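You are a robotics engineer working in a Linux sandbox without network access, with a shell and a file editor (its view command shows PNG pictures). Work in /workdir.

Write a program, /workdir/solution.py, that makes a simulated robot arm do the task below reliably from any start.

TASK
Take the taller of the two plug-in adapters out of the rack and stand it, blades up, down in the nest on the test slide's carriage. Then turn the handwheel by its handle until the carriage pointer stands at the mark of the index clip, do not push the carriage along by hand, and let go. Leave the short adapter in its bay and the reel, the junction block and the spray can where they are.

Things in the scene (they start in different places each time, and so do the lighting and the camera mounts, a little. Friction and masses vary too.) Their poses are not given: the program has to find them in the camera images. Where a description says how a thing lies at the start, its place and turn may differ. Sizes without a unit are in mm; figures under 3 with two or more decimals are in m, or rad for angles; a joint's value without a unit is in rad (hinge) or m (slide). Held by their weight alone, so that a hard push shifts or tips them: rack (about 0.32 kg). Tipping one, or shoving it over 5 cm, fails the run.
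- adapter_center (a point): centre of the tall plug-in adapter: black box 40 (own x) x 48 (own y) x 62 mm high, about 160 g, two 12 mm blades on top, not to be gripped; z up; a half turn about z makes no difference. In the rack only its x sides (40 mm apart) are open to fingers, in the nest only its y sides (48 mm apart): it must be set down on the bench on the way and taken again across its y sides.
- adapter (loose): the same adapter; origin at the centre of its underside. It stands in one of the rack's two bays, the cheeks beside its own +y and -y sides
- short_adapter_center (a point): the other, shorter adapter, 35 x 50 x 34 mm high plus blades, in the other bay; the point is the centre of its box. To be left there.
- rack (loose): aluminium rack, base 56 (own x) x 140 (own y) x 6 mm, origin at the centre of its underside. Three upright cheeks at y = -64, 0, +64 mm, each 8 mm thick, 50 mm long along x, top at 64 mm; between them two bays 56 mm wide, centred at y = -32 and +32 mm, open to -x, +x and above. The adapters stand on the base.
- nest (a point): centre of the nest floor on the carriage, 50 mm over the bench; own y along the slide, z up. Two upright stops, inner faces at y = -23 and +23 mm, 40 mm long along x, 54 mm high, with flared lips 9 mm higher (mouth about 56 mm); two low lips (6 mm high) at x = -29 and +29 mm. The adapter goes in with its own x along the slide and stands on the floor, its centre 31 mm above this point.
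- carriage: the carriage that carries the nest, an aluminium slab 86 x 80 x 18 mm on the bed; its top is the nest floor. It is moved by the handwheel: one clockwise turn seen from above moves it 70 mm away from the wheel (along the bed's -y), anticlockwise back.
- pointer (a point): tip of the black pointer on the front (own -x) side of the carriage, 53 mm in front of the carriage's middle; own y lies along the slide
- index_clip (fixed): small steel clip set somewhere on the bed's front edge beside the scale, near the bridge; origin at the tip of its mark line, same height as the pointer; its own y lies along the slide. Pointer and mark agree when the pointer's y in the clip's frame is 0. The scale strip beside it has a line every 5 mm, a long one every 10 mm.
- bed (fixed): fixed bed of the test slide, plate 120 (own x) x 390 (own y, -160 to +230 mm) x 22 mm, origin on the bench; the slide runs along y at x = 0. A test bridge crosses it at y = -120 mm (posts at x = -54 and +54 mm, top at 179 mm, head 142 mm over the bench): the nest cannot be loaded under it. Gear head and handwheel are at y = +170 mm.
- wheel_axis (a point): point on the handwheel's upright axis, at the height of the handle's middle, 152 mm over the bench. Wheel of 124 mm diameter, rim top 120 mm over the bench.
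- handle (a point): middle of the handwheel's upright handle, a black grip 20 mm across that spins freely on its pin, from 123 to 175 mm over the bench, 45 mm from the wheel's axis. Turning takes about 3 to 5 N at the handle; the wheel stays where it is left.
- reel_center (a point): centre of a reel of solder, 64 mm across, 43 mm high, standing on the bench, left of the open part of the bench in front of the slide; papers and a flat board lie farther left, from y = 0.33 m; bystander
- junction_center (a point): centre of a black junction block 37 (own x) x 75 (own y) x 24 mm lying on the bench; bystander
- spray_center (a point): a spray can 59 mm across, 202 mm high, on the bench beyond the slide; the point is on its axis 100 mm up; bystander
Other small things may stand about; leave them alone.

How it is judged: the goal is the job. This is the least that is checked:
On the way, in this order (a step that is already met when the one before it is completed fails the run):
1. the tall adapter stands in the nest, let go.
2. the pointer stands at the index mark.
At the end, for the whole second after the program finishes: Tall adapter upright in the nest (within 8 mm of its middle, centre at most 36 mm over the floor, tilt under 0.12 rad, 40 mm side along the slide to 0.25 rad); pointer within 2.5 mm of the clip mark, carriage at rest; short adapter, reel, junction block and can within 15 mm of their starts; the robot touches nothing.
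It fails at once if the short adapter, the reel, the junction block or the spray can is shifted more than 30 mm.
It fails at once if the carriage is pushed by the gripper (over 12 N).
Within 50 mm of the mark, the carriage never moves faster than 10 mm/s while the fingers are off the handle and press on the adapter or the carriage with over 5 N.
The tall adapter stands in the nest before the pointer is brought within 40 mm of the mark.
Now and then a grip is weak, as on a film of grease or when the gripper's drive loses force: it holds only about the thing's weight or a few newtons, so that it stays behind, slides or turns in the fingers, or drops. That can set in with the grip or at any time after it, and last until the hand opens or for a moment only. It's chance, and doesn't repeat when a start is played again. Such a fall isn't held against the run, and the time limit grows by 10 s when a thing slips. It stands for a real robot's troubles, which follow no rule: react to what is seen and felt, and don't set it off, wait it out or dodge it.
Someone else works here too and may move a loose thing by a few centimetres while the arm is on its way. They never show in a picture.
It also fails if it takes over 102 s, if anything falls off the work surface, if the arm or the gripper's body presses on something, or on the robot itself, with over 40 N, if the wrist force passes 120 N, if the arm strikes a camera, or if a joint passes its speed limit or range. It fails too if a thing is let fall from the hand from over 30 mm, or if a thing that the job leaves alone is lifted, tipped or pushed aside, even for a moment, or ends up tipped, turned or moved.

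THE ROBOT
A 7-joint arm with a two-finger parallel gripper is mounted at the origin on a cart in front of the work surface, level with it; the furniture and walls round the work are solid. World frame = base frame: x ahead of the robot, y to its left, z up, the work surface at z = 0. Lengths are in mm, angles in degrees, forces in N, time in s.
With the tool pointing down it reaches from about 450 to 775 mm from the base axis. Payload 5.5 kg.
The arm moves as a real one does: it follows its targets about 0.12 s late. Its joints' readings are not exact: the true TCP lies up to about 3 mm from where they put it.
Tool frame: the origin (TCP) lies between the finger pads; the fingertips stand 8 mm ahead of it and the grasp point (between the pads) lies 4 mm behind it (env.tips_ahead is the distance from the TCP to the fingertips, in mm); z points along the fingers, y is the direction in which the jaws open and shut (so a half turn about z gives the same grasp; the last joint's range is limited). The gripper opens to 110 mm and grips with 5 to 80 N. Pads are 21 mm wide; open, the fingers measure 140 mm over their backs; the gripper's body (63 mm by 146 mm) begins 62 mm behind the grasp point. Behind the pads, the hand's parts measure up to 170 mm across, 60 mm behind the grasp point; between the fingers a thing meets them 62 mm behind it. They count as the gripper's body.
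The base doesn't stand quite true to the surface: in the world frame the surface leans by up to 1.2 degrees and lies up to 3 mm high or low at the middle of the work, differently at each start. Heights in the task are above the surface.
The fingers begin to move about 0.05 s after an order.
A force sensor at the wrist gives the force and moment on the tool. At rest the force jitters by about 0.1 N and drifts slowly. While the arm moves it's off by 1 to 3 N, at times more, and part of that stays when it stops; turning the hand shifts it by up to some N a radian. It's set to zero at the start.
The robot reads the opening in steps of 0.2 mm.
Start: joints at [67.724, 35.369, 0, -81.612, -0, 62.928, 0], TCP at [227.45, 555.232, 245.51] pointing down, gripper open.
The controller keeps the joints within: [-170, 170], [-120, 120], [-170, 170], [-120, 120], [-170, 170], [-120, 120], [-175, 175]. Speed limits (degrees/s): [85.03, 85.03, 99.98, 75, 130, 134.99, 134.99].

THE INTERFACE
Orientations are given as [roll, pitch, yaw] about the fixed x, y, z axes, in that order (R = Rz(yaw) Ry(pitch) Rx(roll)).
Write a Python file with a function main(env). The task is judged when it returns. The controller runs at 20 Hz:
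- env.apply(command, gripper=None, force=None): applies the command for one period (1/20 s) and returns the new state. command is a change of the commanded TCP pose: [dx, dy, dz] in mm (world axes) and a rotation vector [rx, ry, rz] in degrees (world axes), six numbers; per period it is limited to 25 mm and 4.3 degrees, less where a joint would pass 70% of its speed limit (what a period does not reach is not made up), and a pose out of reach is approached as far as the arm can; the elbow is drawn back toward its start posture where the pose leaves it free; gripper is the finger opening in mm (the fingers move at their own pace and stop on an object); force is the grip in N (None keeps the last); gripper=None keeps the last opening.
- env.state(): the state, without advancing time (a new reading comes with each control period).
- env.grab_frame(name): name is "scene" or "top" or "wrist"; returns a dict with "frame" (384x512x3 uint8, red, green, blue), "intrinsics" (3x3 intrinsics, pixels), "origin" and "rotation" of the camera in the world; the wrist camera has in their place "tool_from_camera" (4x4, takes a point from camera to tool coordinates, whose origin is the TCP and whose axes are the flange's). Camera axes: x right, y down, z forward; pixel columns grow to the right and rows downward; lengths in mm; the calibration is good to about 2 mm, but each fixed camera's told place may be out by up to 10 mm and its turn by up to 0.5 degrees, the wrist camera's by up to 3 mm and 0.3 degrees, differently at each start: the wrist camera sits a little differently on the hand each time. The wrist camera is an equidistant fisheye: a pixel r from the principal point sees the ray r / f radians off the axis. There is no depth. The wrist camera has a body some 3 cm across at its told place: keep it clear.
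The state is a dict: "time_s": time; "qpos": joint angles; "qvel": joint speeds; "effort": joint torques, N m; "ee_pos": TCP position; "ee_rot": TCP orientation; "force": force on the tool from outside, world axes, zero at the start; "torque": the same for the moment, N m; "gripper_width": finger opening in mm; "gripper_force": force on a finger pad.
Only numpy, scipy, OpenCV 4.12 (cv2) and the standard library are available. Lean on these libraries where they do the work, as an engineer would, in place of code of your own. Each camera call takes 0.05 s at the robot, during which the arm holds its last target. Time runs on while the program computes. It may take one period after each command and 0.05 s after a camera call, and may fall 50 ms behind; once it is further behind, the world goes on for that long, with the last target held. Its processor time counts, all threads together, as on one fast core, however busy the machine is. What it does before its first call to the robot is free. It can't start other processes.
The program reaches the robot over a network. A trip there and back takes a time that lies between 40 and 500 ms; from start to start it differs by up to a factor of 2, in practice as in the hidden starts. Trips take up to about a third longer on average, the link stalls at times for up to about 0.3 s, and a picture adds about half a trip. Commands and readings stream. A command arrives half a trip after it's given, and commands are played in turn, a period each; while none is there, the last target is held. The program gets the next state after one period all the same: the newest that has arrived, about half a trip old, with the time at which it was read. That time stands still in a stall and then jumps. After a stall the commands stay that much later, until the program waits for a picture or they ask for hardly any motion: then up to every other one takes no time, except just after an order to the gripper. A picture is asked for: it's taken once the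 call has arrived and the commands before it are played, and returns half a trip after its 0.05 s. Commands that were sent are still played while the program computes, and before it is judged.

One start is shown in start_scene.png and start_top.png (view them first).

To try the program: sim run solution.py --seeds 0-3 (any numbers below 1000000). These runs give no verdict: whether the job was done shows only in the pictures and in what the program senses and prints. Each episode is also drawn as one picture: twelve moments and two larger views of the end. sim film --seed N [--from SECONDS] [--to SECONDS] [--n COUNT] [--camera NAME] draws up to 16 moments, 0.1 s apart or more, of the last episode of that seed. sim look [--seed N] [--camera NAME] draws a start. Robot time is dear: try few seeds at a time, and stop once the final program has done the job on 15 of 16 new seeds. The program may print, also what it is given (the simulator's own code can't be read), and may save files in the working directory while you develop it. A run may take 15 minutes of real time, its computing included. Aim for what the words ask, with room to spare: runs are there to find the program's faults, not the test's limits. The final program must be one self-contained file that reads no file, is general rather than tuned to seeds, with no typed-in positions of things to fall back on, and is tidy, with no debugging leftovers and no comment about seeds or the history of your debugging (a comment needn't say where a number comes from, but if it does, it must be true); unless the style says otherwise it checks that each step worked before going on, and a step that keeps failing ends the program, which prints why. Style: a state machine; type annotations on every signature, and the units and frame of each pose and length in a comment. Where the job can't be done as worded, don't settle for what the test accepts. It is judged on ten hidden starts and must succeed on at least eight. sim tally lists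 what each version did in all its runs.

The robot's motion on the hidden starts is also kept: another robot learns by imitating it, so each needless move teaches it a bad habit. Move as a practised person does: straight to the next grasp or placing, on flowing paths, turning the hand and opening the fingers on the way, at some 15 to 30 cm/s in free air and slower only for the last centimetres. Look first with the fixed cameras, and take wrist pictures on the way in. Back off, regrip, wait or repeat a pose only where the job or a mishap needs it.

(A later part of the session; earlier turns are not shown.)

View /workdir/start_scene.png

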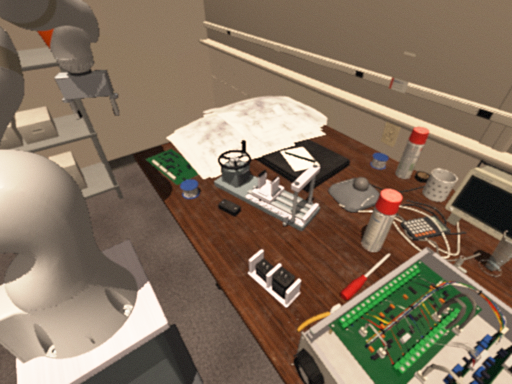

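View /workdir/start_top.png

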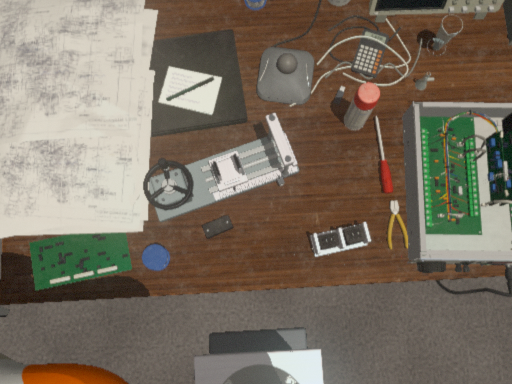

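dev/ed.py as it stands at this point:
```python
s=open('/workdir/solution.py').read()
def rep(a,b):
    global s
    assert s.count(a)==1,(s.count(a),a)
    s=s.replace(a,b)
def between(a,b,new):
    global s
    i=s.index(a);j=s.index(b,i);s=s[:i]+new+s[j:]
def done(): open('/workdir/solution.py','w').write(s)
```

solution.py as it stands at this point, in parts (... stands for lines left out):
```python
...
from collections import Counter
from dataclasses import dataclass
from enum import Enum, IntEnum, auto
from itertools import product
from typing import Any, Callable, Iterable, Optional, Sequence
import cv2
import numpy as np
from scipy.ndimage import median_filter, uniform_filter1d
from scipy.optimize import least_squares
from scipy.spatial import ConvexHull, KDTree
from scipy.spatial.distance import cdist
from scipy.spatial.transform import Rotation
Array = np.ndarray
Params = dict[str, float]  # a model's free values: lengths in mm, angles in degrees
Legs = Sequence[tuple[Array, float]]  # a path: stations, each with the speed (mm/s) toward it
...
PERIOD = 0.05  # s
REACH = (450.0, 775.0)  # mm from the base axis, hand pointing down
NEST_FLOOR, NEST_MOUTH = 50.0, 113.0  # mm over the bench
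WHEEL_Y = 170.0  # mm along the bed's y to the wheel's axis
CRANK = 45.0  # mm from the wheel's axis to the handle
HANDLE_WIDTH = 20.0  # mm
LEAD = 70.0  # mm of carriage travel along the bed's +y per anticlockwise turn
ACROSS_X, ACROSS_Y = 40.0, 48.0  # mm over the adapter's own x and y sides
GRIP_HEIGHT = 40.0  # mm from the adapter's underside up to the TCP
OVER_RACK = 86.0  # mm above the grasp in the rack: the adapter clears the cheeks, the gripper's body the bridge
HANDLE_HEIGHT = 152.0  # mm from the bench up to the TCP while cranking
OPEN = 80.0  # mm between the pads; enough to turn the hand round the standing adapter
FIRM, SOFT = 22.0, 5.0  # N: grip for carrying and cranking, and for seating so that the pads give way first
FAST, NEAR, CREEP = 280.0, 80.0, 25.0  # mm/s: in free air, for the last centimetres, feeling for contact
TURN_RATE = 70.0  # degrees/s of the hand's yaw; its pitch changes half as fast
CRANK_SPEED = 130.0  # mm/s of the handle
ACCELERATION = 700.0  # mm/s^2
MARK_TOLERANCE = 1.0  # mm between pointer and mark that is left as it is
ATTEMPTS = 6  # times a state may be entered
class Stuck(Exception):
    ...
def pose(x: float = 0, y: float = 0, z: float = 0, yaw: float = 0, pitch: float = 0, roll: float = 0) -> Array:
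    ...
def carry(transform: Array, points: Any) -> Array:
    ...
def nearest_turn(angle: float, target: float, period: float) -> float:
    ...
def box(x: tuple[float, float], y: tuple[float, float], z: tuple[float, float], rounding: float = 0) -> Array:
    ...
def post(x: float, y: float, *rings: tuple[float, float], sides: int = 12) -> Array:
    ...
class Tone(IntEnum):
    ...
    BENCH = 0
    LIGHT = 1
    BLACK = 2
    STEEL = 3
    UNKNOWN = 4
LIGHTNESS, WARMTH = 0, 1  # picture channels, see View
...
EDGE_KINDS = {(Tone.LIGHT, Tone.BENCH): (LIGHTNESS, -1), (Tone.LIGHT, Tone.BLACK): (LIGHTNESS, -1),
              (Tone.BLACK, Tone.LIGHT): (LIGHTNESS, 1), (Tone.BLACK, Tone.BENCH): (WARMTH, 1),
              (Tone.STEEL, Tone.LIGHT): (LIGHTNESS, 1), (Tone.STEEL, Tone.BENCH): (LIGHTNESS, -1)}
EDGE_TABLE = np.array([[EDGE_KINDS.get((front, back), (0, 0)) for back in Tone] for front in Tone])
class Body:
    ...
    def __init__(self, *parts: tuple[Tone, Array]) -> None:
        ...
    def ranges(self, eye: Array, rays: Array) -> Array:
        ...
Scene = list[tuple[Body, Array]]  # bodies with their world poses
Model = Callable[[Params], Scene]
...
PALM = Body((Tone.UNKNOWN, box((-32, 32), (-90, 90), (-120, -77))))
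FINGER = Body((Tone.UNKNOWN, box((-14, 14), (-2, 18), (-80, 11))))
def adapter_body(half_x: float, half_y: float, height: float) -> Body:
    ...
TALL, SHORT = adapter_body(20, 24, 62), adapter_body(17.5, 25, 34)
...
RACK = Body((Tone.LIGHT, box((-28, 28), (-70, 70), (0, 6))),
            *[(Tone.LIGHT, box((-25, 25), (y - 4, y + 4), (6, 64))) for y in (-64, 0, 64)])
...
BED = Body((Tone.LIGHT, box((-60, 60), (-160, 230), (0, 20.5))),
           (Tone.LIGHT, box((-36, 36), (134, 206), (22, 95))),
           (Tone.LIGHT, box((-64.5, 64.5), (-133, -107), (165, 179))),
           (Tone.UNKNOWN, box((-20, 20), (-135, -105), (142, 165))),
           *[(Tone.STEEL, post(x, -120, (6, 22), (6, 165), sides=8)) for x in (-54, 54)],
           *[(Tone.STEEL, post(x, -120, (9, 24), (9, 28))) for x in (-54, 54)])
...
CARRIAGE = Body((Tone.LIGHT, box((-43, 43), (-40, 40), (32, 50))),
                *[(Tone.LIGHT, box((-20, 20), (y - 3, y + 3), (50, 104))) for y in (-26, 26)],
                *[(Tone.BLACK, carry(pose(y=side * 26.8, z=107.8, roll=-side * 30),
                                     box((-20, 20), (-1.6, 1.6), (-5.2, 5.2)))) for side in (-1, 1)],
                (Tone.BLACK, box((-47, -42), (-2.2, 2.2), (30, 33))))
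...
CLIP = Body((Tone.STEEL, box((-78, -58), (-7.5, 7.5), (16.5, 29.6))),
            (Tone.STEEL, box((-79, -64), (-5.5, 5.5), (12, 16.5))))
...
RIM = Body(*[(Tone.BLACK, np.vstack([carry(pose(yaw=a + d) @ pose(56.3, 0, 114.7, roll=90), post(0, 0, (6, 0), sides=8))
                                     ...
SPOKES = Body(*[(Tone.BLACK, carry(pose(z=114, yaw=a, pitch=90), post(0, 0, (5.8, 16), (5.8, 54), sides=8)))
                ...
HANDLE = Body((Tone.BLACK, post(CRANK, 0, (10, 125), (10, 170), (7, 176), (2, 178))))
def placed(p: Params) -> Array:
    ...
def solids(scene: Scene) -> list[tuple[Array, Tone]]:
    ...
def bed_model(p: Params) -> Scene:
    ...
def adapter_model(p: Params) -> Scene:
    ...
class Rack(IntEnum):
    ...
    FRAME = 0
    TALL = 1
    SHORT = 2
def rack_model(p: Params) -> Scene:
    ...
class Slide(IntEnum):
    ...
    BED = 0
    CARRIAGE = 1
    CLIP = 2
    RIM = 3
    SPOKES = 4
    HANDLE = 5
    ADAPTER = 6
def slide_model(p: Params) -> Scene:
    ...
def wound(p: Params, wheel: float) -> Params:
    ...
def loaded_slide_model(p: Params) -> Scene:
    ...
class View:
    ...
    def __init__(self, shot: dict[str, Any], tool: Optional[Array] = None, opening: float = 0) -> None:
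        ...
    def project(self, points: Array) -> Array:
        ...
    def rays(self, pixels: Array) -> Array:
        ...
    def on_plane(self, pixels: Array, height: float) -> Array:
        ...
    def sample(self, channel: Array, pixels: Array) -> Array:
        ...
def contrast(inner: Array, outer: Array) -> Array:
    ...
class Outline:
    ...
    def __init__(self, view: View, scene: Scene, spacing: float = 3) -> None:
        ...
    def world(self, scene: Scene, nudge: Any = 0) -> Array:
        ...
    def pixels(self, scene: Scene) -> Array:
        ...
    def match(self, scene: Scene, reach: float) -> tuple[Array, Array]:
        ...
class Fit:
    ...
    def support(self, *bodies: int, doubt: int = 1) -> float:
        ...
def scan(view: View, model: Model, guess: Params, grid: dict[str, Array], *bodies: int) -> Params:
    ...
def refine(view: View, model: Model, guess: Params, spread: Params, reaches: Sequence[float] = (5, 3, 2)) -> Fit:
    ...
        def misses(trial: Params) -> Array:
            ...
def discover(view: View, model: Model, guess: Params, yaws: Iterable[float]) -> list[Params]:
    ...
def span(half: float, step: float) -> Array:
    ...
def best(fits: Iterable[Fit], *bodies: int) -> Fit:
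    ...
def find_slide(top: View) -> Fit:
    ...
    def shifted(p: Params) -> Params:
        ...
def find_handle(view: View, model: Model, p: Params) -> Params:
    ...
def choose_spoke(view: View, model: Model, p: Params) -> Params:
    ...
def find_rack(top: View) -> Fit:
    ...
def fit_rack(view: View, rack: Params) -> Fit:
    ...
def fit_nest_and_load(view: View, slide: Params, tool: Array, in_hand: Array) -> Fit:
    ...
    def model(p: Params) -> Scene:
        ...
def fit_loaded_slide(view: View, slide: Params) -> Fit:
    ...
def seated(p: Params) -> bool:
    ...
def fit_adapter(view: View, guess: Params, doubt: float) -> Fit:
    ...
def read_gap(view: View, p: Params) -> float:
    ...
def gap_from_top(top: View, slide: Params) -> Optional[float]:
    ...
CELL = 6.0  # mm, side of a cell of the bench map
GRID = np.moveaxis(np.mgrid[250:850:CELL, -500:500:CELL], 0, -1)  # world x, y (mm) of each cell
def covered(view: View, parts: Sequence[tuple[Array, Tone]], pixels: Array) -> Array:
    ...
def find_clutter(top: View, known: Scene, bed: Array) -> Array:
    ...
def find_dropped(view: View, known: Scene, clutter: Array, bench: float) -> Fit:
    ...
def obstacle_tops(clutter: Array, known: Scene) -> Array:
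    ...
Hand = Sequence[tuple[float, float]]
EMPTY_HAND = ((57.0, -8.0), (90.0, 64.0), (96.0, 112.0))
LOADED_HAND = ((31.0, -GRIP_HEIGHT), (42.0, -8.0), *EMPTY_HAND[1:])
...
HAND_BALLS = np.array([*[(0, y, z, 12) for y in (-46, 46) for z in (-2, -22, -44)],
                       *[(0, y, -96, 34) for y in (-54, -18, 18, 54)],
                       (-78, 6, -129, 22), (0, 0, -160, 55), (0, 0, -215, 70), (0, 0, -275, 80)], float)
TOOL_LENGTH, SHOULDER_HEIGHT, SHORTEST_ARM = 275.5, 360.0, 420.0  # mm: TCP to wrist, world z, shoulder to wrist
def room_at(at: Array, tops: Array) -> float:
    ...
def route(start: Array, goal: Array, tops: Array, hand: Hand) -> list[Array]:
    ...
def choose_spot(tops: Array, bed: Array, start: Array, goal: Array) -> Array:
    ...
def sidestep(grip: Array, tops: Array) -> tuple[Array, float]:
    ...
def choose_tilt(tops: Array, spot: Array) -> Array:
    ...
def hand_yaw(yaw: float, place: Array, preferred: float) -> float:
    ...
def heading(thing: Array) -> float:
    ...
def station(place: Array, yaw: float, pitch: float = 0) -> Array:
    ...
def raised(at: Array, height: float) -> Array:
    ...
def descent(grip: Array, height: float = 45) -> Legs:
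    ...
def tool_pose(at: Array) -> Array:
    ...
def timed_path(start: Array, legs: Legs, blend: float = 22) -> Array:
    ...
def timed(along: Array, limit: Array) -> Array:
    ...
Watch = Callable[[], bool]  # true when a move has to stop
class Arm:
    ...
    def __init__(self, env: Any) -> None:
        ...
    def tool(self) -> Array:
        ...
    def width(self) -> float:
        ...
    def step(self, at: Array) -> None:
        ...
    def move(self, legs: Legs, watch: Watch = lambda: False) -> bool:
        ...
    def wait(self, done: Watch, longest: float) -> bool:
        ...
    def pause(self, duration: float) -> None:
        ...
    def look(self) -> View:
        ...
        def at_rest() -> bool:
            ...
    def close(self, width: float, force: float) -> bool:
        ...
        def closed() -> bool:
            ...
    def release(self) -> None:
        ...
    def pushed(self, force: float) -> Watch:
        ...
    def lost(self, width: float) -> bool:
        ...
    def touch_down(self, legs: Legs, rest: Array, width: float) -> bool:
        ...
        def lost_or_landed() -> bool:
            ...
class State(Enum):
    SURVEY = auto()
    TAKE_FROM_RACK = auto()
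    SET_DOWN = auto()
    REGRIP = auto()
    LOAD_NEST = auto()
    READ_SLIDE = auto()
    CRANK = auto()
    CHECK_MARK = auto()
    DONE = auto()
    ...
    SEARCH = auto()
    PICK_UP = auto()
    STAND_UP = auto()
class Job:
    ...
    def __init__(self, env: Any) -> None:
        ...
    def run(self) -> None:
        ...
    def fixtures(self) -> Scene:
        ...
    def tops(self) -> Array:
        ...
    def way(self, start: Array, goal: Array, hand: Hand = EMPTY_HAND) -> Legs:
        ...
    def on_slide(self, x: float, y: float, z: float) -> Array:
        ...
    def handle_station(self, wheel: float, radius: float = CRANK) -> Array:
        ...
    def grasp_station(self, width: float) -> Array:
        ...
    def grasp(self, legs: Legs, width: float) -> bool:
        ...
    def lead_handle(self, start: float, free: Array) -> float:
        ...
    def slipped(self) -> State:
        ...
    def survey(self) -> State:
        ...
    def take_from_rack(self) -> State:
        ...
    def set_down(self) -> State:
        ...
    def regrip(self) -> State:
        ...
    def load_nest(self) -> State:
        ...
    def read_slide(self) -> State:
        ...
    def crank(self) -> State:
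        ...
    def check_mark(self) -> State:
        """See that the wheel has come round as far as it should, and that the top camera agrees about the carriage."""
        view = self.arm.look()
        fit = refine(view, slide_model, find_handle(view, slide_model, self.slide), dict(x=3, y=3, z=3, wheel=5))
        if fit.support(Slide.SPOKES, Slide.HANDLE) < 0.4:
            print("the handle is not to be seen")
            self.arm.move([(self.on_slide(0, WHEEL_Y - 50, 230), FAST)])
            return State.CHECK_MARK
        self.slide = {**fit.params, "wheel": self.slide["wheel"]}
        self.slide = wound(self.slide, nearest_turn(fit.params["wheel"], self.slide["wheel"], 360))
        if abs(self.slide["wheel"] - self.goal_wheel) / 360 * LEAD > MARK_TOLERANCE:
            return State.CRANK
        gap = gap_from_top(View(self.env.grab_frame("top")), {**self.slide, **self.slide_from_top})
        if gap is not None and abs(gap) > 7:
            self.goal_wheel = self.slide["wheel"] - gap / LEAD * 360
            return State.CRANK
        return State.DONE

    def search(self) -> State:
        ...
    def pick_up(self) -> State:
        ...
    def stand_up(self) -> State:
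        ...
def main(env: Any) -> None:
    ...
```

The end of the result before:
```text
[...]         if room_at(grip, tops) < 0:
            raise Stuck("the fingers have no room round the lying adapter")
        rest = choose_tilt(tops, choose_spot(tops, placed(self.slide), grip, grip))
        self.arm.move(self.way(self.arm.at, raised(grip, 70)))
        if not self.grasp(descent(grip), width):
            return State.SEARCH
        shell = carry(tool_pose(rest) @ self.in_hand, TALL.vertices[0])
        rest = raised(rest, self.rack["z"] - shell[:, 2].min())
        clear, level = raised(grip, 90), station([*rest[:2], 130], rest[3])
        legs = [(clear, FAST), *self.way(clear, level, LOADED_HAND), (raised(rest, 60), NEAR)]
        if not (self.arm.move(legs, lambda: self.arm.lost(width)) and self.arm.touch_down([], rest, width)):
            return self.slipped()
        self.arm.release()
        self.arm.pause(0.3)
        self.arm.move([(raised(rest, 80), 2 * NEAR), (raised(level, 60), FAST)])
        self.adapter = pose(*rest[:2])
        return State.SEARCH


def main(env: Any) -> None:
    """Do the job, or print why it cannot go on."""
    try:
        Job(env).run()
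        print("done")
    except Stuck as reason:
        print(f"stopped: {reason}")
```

```bash
cd /workdir/dev && python3 - <<'E'
from ed import *
rep('''        if abs(self.slide["wheel"] - self.goal_wheel) / 360 * LEAD > MARK_TOLERANCE:
            return State.CRANK
        gap = gap_from_top(View(self.env.grab_frame("top")), {**self.slide, **self.slide_from_top})
        if gap is not None and abs(gap) > 7:
            self.goal_wheel = self.slide["wheel"] - gap / LEAD * 360
            return State.CRANK
        return State.DONE
''','''        gap = (self.slide["wheel"] - self.goal_wheel) / 360 * LEAD
        print(f"by the wheel, the pointer is {gap:+.1f} mm from the mark")
        if abs(gap) > MARK_TOLERANCE:
            return State.CRANK
        gap = gap_from_top(View(self.env.grab_frame("top")), {**self.slide, **self.slide_from_top})
        print("the top camera cannot see the mark" if gap is None else f"by the top camera, {gap:+.1f} mm")
        if gap is None or abs(gap) < 7:
            return State.DONE
        self.goal_wheel = self.slide["wheel"] - gap / LEAD * 360
        return State.CRANK
''')
done()
E
cd ..; sim run solution.py --seeds 200-203
```

```text
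seed 200: ran (24.27 s, 0.66 s of it while the program computed)
  peaks (forces smoothed over 0.04 s; joint_speed as a share of its limit): {'wrist_N': 9.37, 'joint_speed': 0.42}
  printed:
      0.0 s  SURVEY
      0.0 s  TAKE_FROM_RACK
      5.7 s  SET_DOWN
      9.7 s  REGRIP
     10.5 s  LOAD_NEST
     14.8 s  READ_SLIDE
     16.2 s  CRANK
     22.0 s  CHECK_MARK
    by the wheel, the pointer is +0.3 mm from the mark
    by the top camera, -0.1 mm
    done
seed 201: ran (24.37 s, 0.69 s of it while the program computed)
  peaks (forces smoothed over 0.04 s; joint_speed as a share of its limit): {'wrist_N': 17.14, 'joint_speed': 0.46}
  printed:
      0.0 s  SURVEY
      0.0 s  TAKE_FROM_RACK
      5.5 s  SET_DOWN
      9.9 s  REGRIP
     10.9 s  LOAD_NEST
     15.2 s  READ_SLIDE
     16.7 s  CRANK
     22.3 s  CHECK_MARK
    by the wheel, the pointer is +0.1 mm from the mark
    the top camera cannot see the mark
    done
seed 202: ran (25.53 s, 0.69 s of it while the program computed)
  peaks (forces smoothed over 0.04 s; joint_speed as a share of its limit): {'wrist_N': 11.05, 'joint_speed': 0.66}
  printed:
      0.0 s  SURVEY
      0.0 s  TAKE_FROM_RACK
      6.2 s  SET_DOWN
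     11.3 s  REGRIP
     12.3 s  LOAD_NEST
     15.6 s  READ_SLIDE
     16.9 s  CRANK
     23.2 s  CHECK_MARK
    by the wheel, the pointer is +0.4 mm from the mark
    by the top camera, -0.2 mm
    done
seed 203: ran (24.02 s, 0.66 s of it while the program computed)
  peaks (forces smoothed over 0.04 s; joint_speed as a share of its limit): {'wrist_N': 10.56, 'joint_speed': 0.57}
  printed:
      0.0 s  SURVEY
      0.0 s  TAKE_FROM_RACK
      5.4 s  SET_DOWN
     10.5 s  REGRIP
     11.4 s  LOAD_NEST
     14.9 s  READ_SLIDE
     16.4 s  CRANK
     22.0 s  CHECK_MARK
    by the wheel, the pointer is +0.3 mm from the mark
    by the top camera, +0.5 mm
    done
seed 200 drawn, picture: /workdir/pics/film_52_200.png
seed 201 drawn, picture: /workdir/pics/film_52_201.png
seed 202 drawn, picture: /workdir/pics/film_52_202.png
seed 203 drawn, picture: /workdir/pics/film_52_203.png
4 run
```

View /workdir/pics/film_52_201.png

```bash
cd /workdir; sim run solution.py --seeds 204-209 | grep -v "SURVEY"
```

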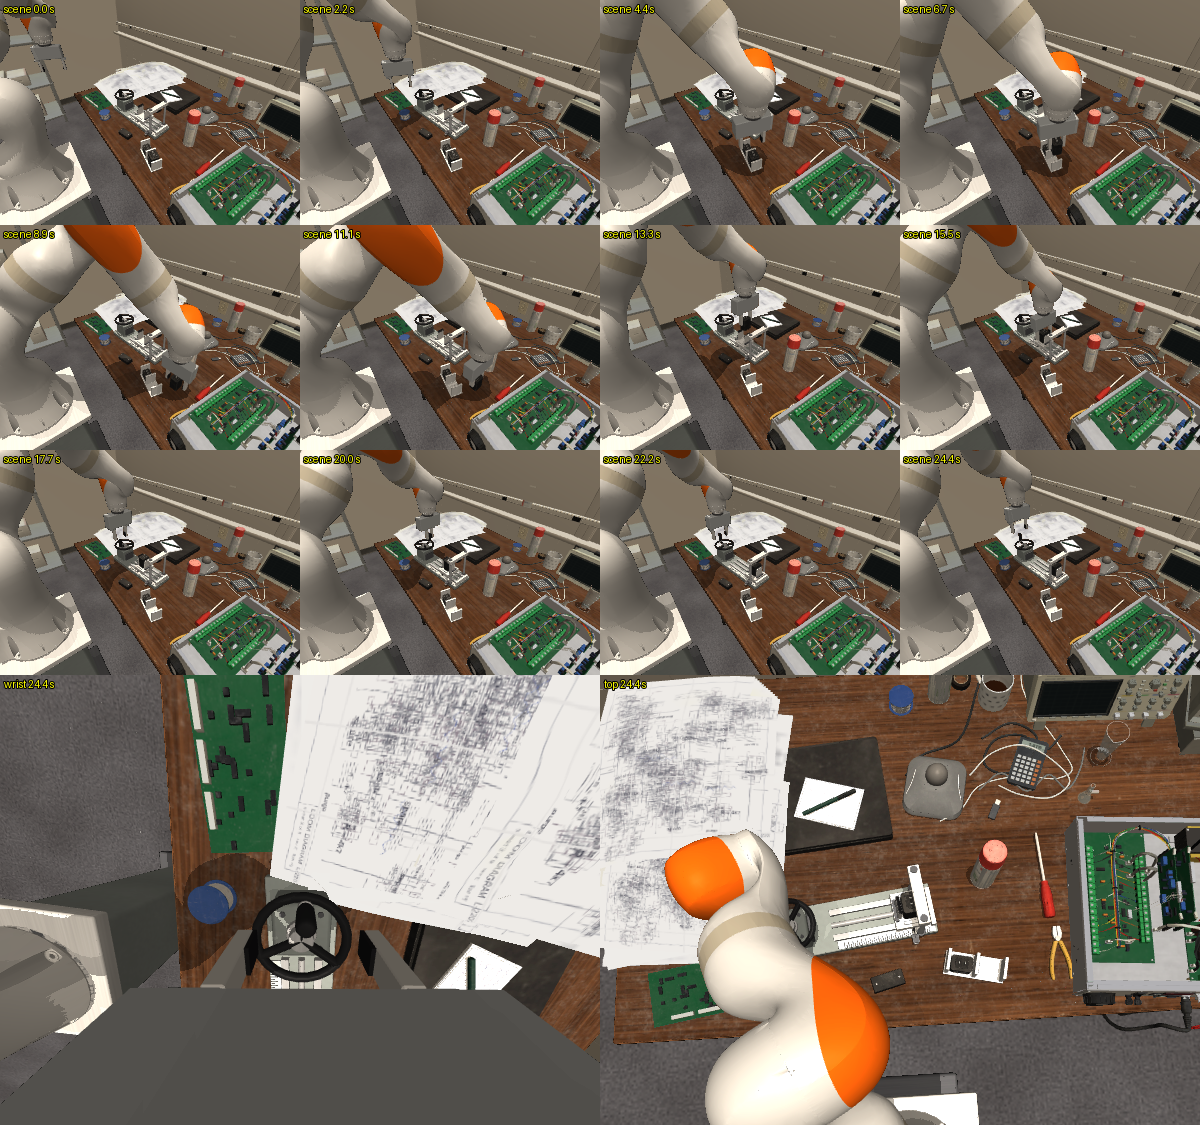

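```text
seed 204: ran (25.32 s, 0.63 s of it while the program computed)
  peaks (forces smoothed over 0.04 s; joint_speed as a share of its limit): {'wrist_N': 11.16, 'joint_speed': 0.42}
  printed:
      0.0 s  TAKE_FROM_RACK
      5.8 s  SET_DOWN
     10.1 s  REGRIP
     11.1 s  LOAD_NEST
     15.5 s  READ_SLIDE
     16.9 s  CRANK
     23.1 s  CHECK_MARK
    by the wheel, the pointer is +0.3 mm from the mark
    by the top camera, +0.1 mm
    done
seed 205: ran (25.21 s, 0.68 s of it while the program computed)
  peaks (forces smoothed over 0.04 s; joint_speed as a share of its limit): {'wrist_N': 17.45, 'joint_speed': 0.47}
  printed:
      0.0 s  TAKE_FROM_RACK
      6.1 s  SET_DOWN
     10.2 s  REGRIP
     11.0 s  LOAD_NEST
     15.0 s  READ_SLIDE
     16.5 s  CRANK
     23.1 s  CHECK_MARK
    by the wheel, the pointer is +0.2 mm from the mark
    by the top camera, -1.6 mm
    done
seed 206: ran (25.16 s, 0.64 s of it while the program computed)
  peaks (forces smoothed over 0.04 s; joint_speed as a share of its limit): {'wrist_N': 10.43, 'joint_speed': 0.6}
  printed:
      0.0 s  TAKE_FROM_RACK
      5.8 s  SET_DOWN
     10.5 s  REGRIP
     11.7 s  LOAD_NEST
     15.4 s  READ_SLIDE
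     16.8 s  CRANK
     23.1 s  CHECK_MARK
    by the wheel, the pointer is +0.3 mm from the mark
    the top camera cannot see the mark
    done
seed 207: ran (26.65 s, 1.09 s of it while the program computed)
  peaks (forces smoothed over 0.04 s; joint_speed as a share of its limit): {'wrist_N': 10.51, 'joint_speed': 0.55}
  printed:
      0.0 s  TAKE_FROM_RACK
      6.8 s  SET_DOWN
     11.4 s  REGRIP
     12.3 s  LOAD_NEST
     16.0 s  READ_SLIDE
     17.5 s  CRANK
     23.4 s  CHECK_MARK
    the handle is not to be seen
     24.6 s  CHECK_MARK
    by the wheel, the pointer is +0.2 mm from the mark
    by the top camera, +1.1 mm
    done
seed 208: ran (24.77 s, 0.62 s of it while the program computed)
  peaks (forces smoothed over 0.04 s; joint_speed as a share of its limit): {'wrist_N': 13.17, 'joint_speed': 0.45}
  printed:
      0.0 s  TAKE_FROM_RACK
      5.7 s  SET_DOWN
     10.1 s  REGRIP
     11.1 s  LOAD_NEST
     15.5 s  READ_SLIDE
     17.1 s  CRANK
     22.7 s  CHECK_MARK
    by the wheel, the pointer is +0.1 mm from the mark
    by the top camera, -0.1 mm
    done
seed 209: ran (25.17 s, 0.61 s of it while the program computed)
  peaks (forces smoothed over 0.04 s; joint_speed as a share of its limit): {'wrist_N': 9.71, 'joint_speed': 0.62}
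  printed:
      0.0 s  TAKE_FROM_RACK
      5.8 s  SET_DOWN
     10.5 s  REGRIP
     11.5 s  LOAD_NEST
     15.3 s  READ_SLIDE
     16.7 s  CRANK
     23.2 s  CHECK_MARK
    by the wheel, the pointer is +0.3 mm from the mark
    by the top camera, +1.3 mm
    done
seed 204 drawn, picture: /workdir/pics/film_58_204.png
seed 205 drawn, picture: /workdir/pics/film_58_205.png
seed 206 drawn, picture: /workdir/pics/film_58_206.png
seed 207 drawn, picture: /workdir/pics/film_58_207.png
seed 208 drawn, picture: /workdir/pics/film_58_208.png
seed 209 drawn, picture: /workdir/pics/film_58_209.png
6 run
```

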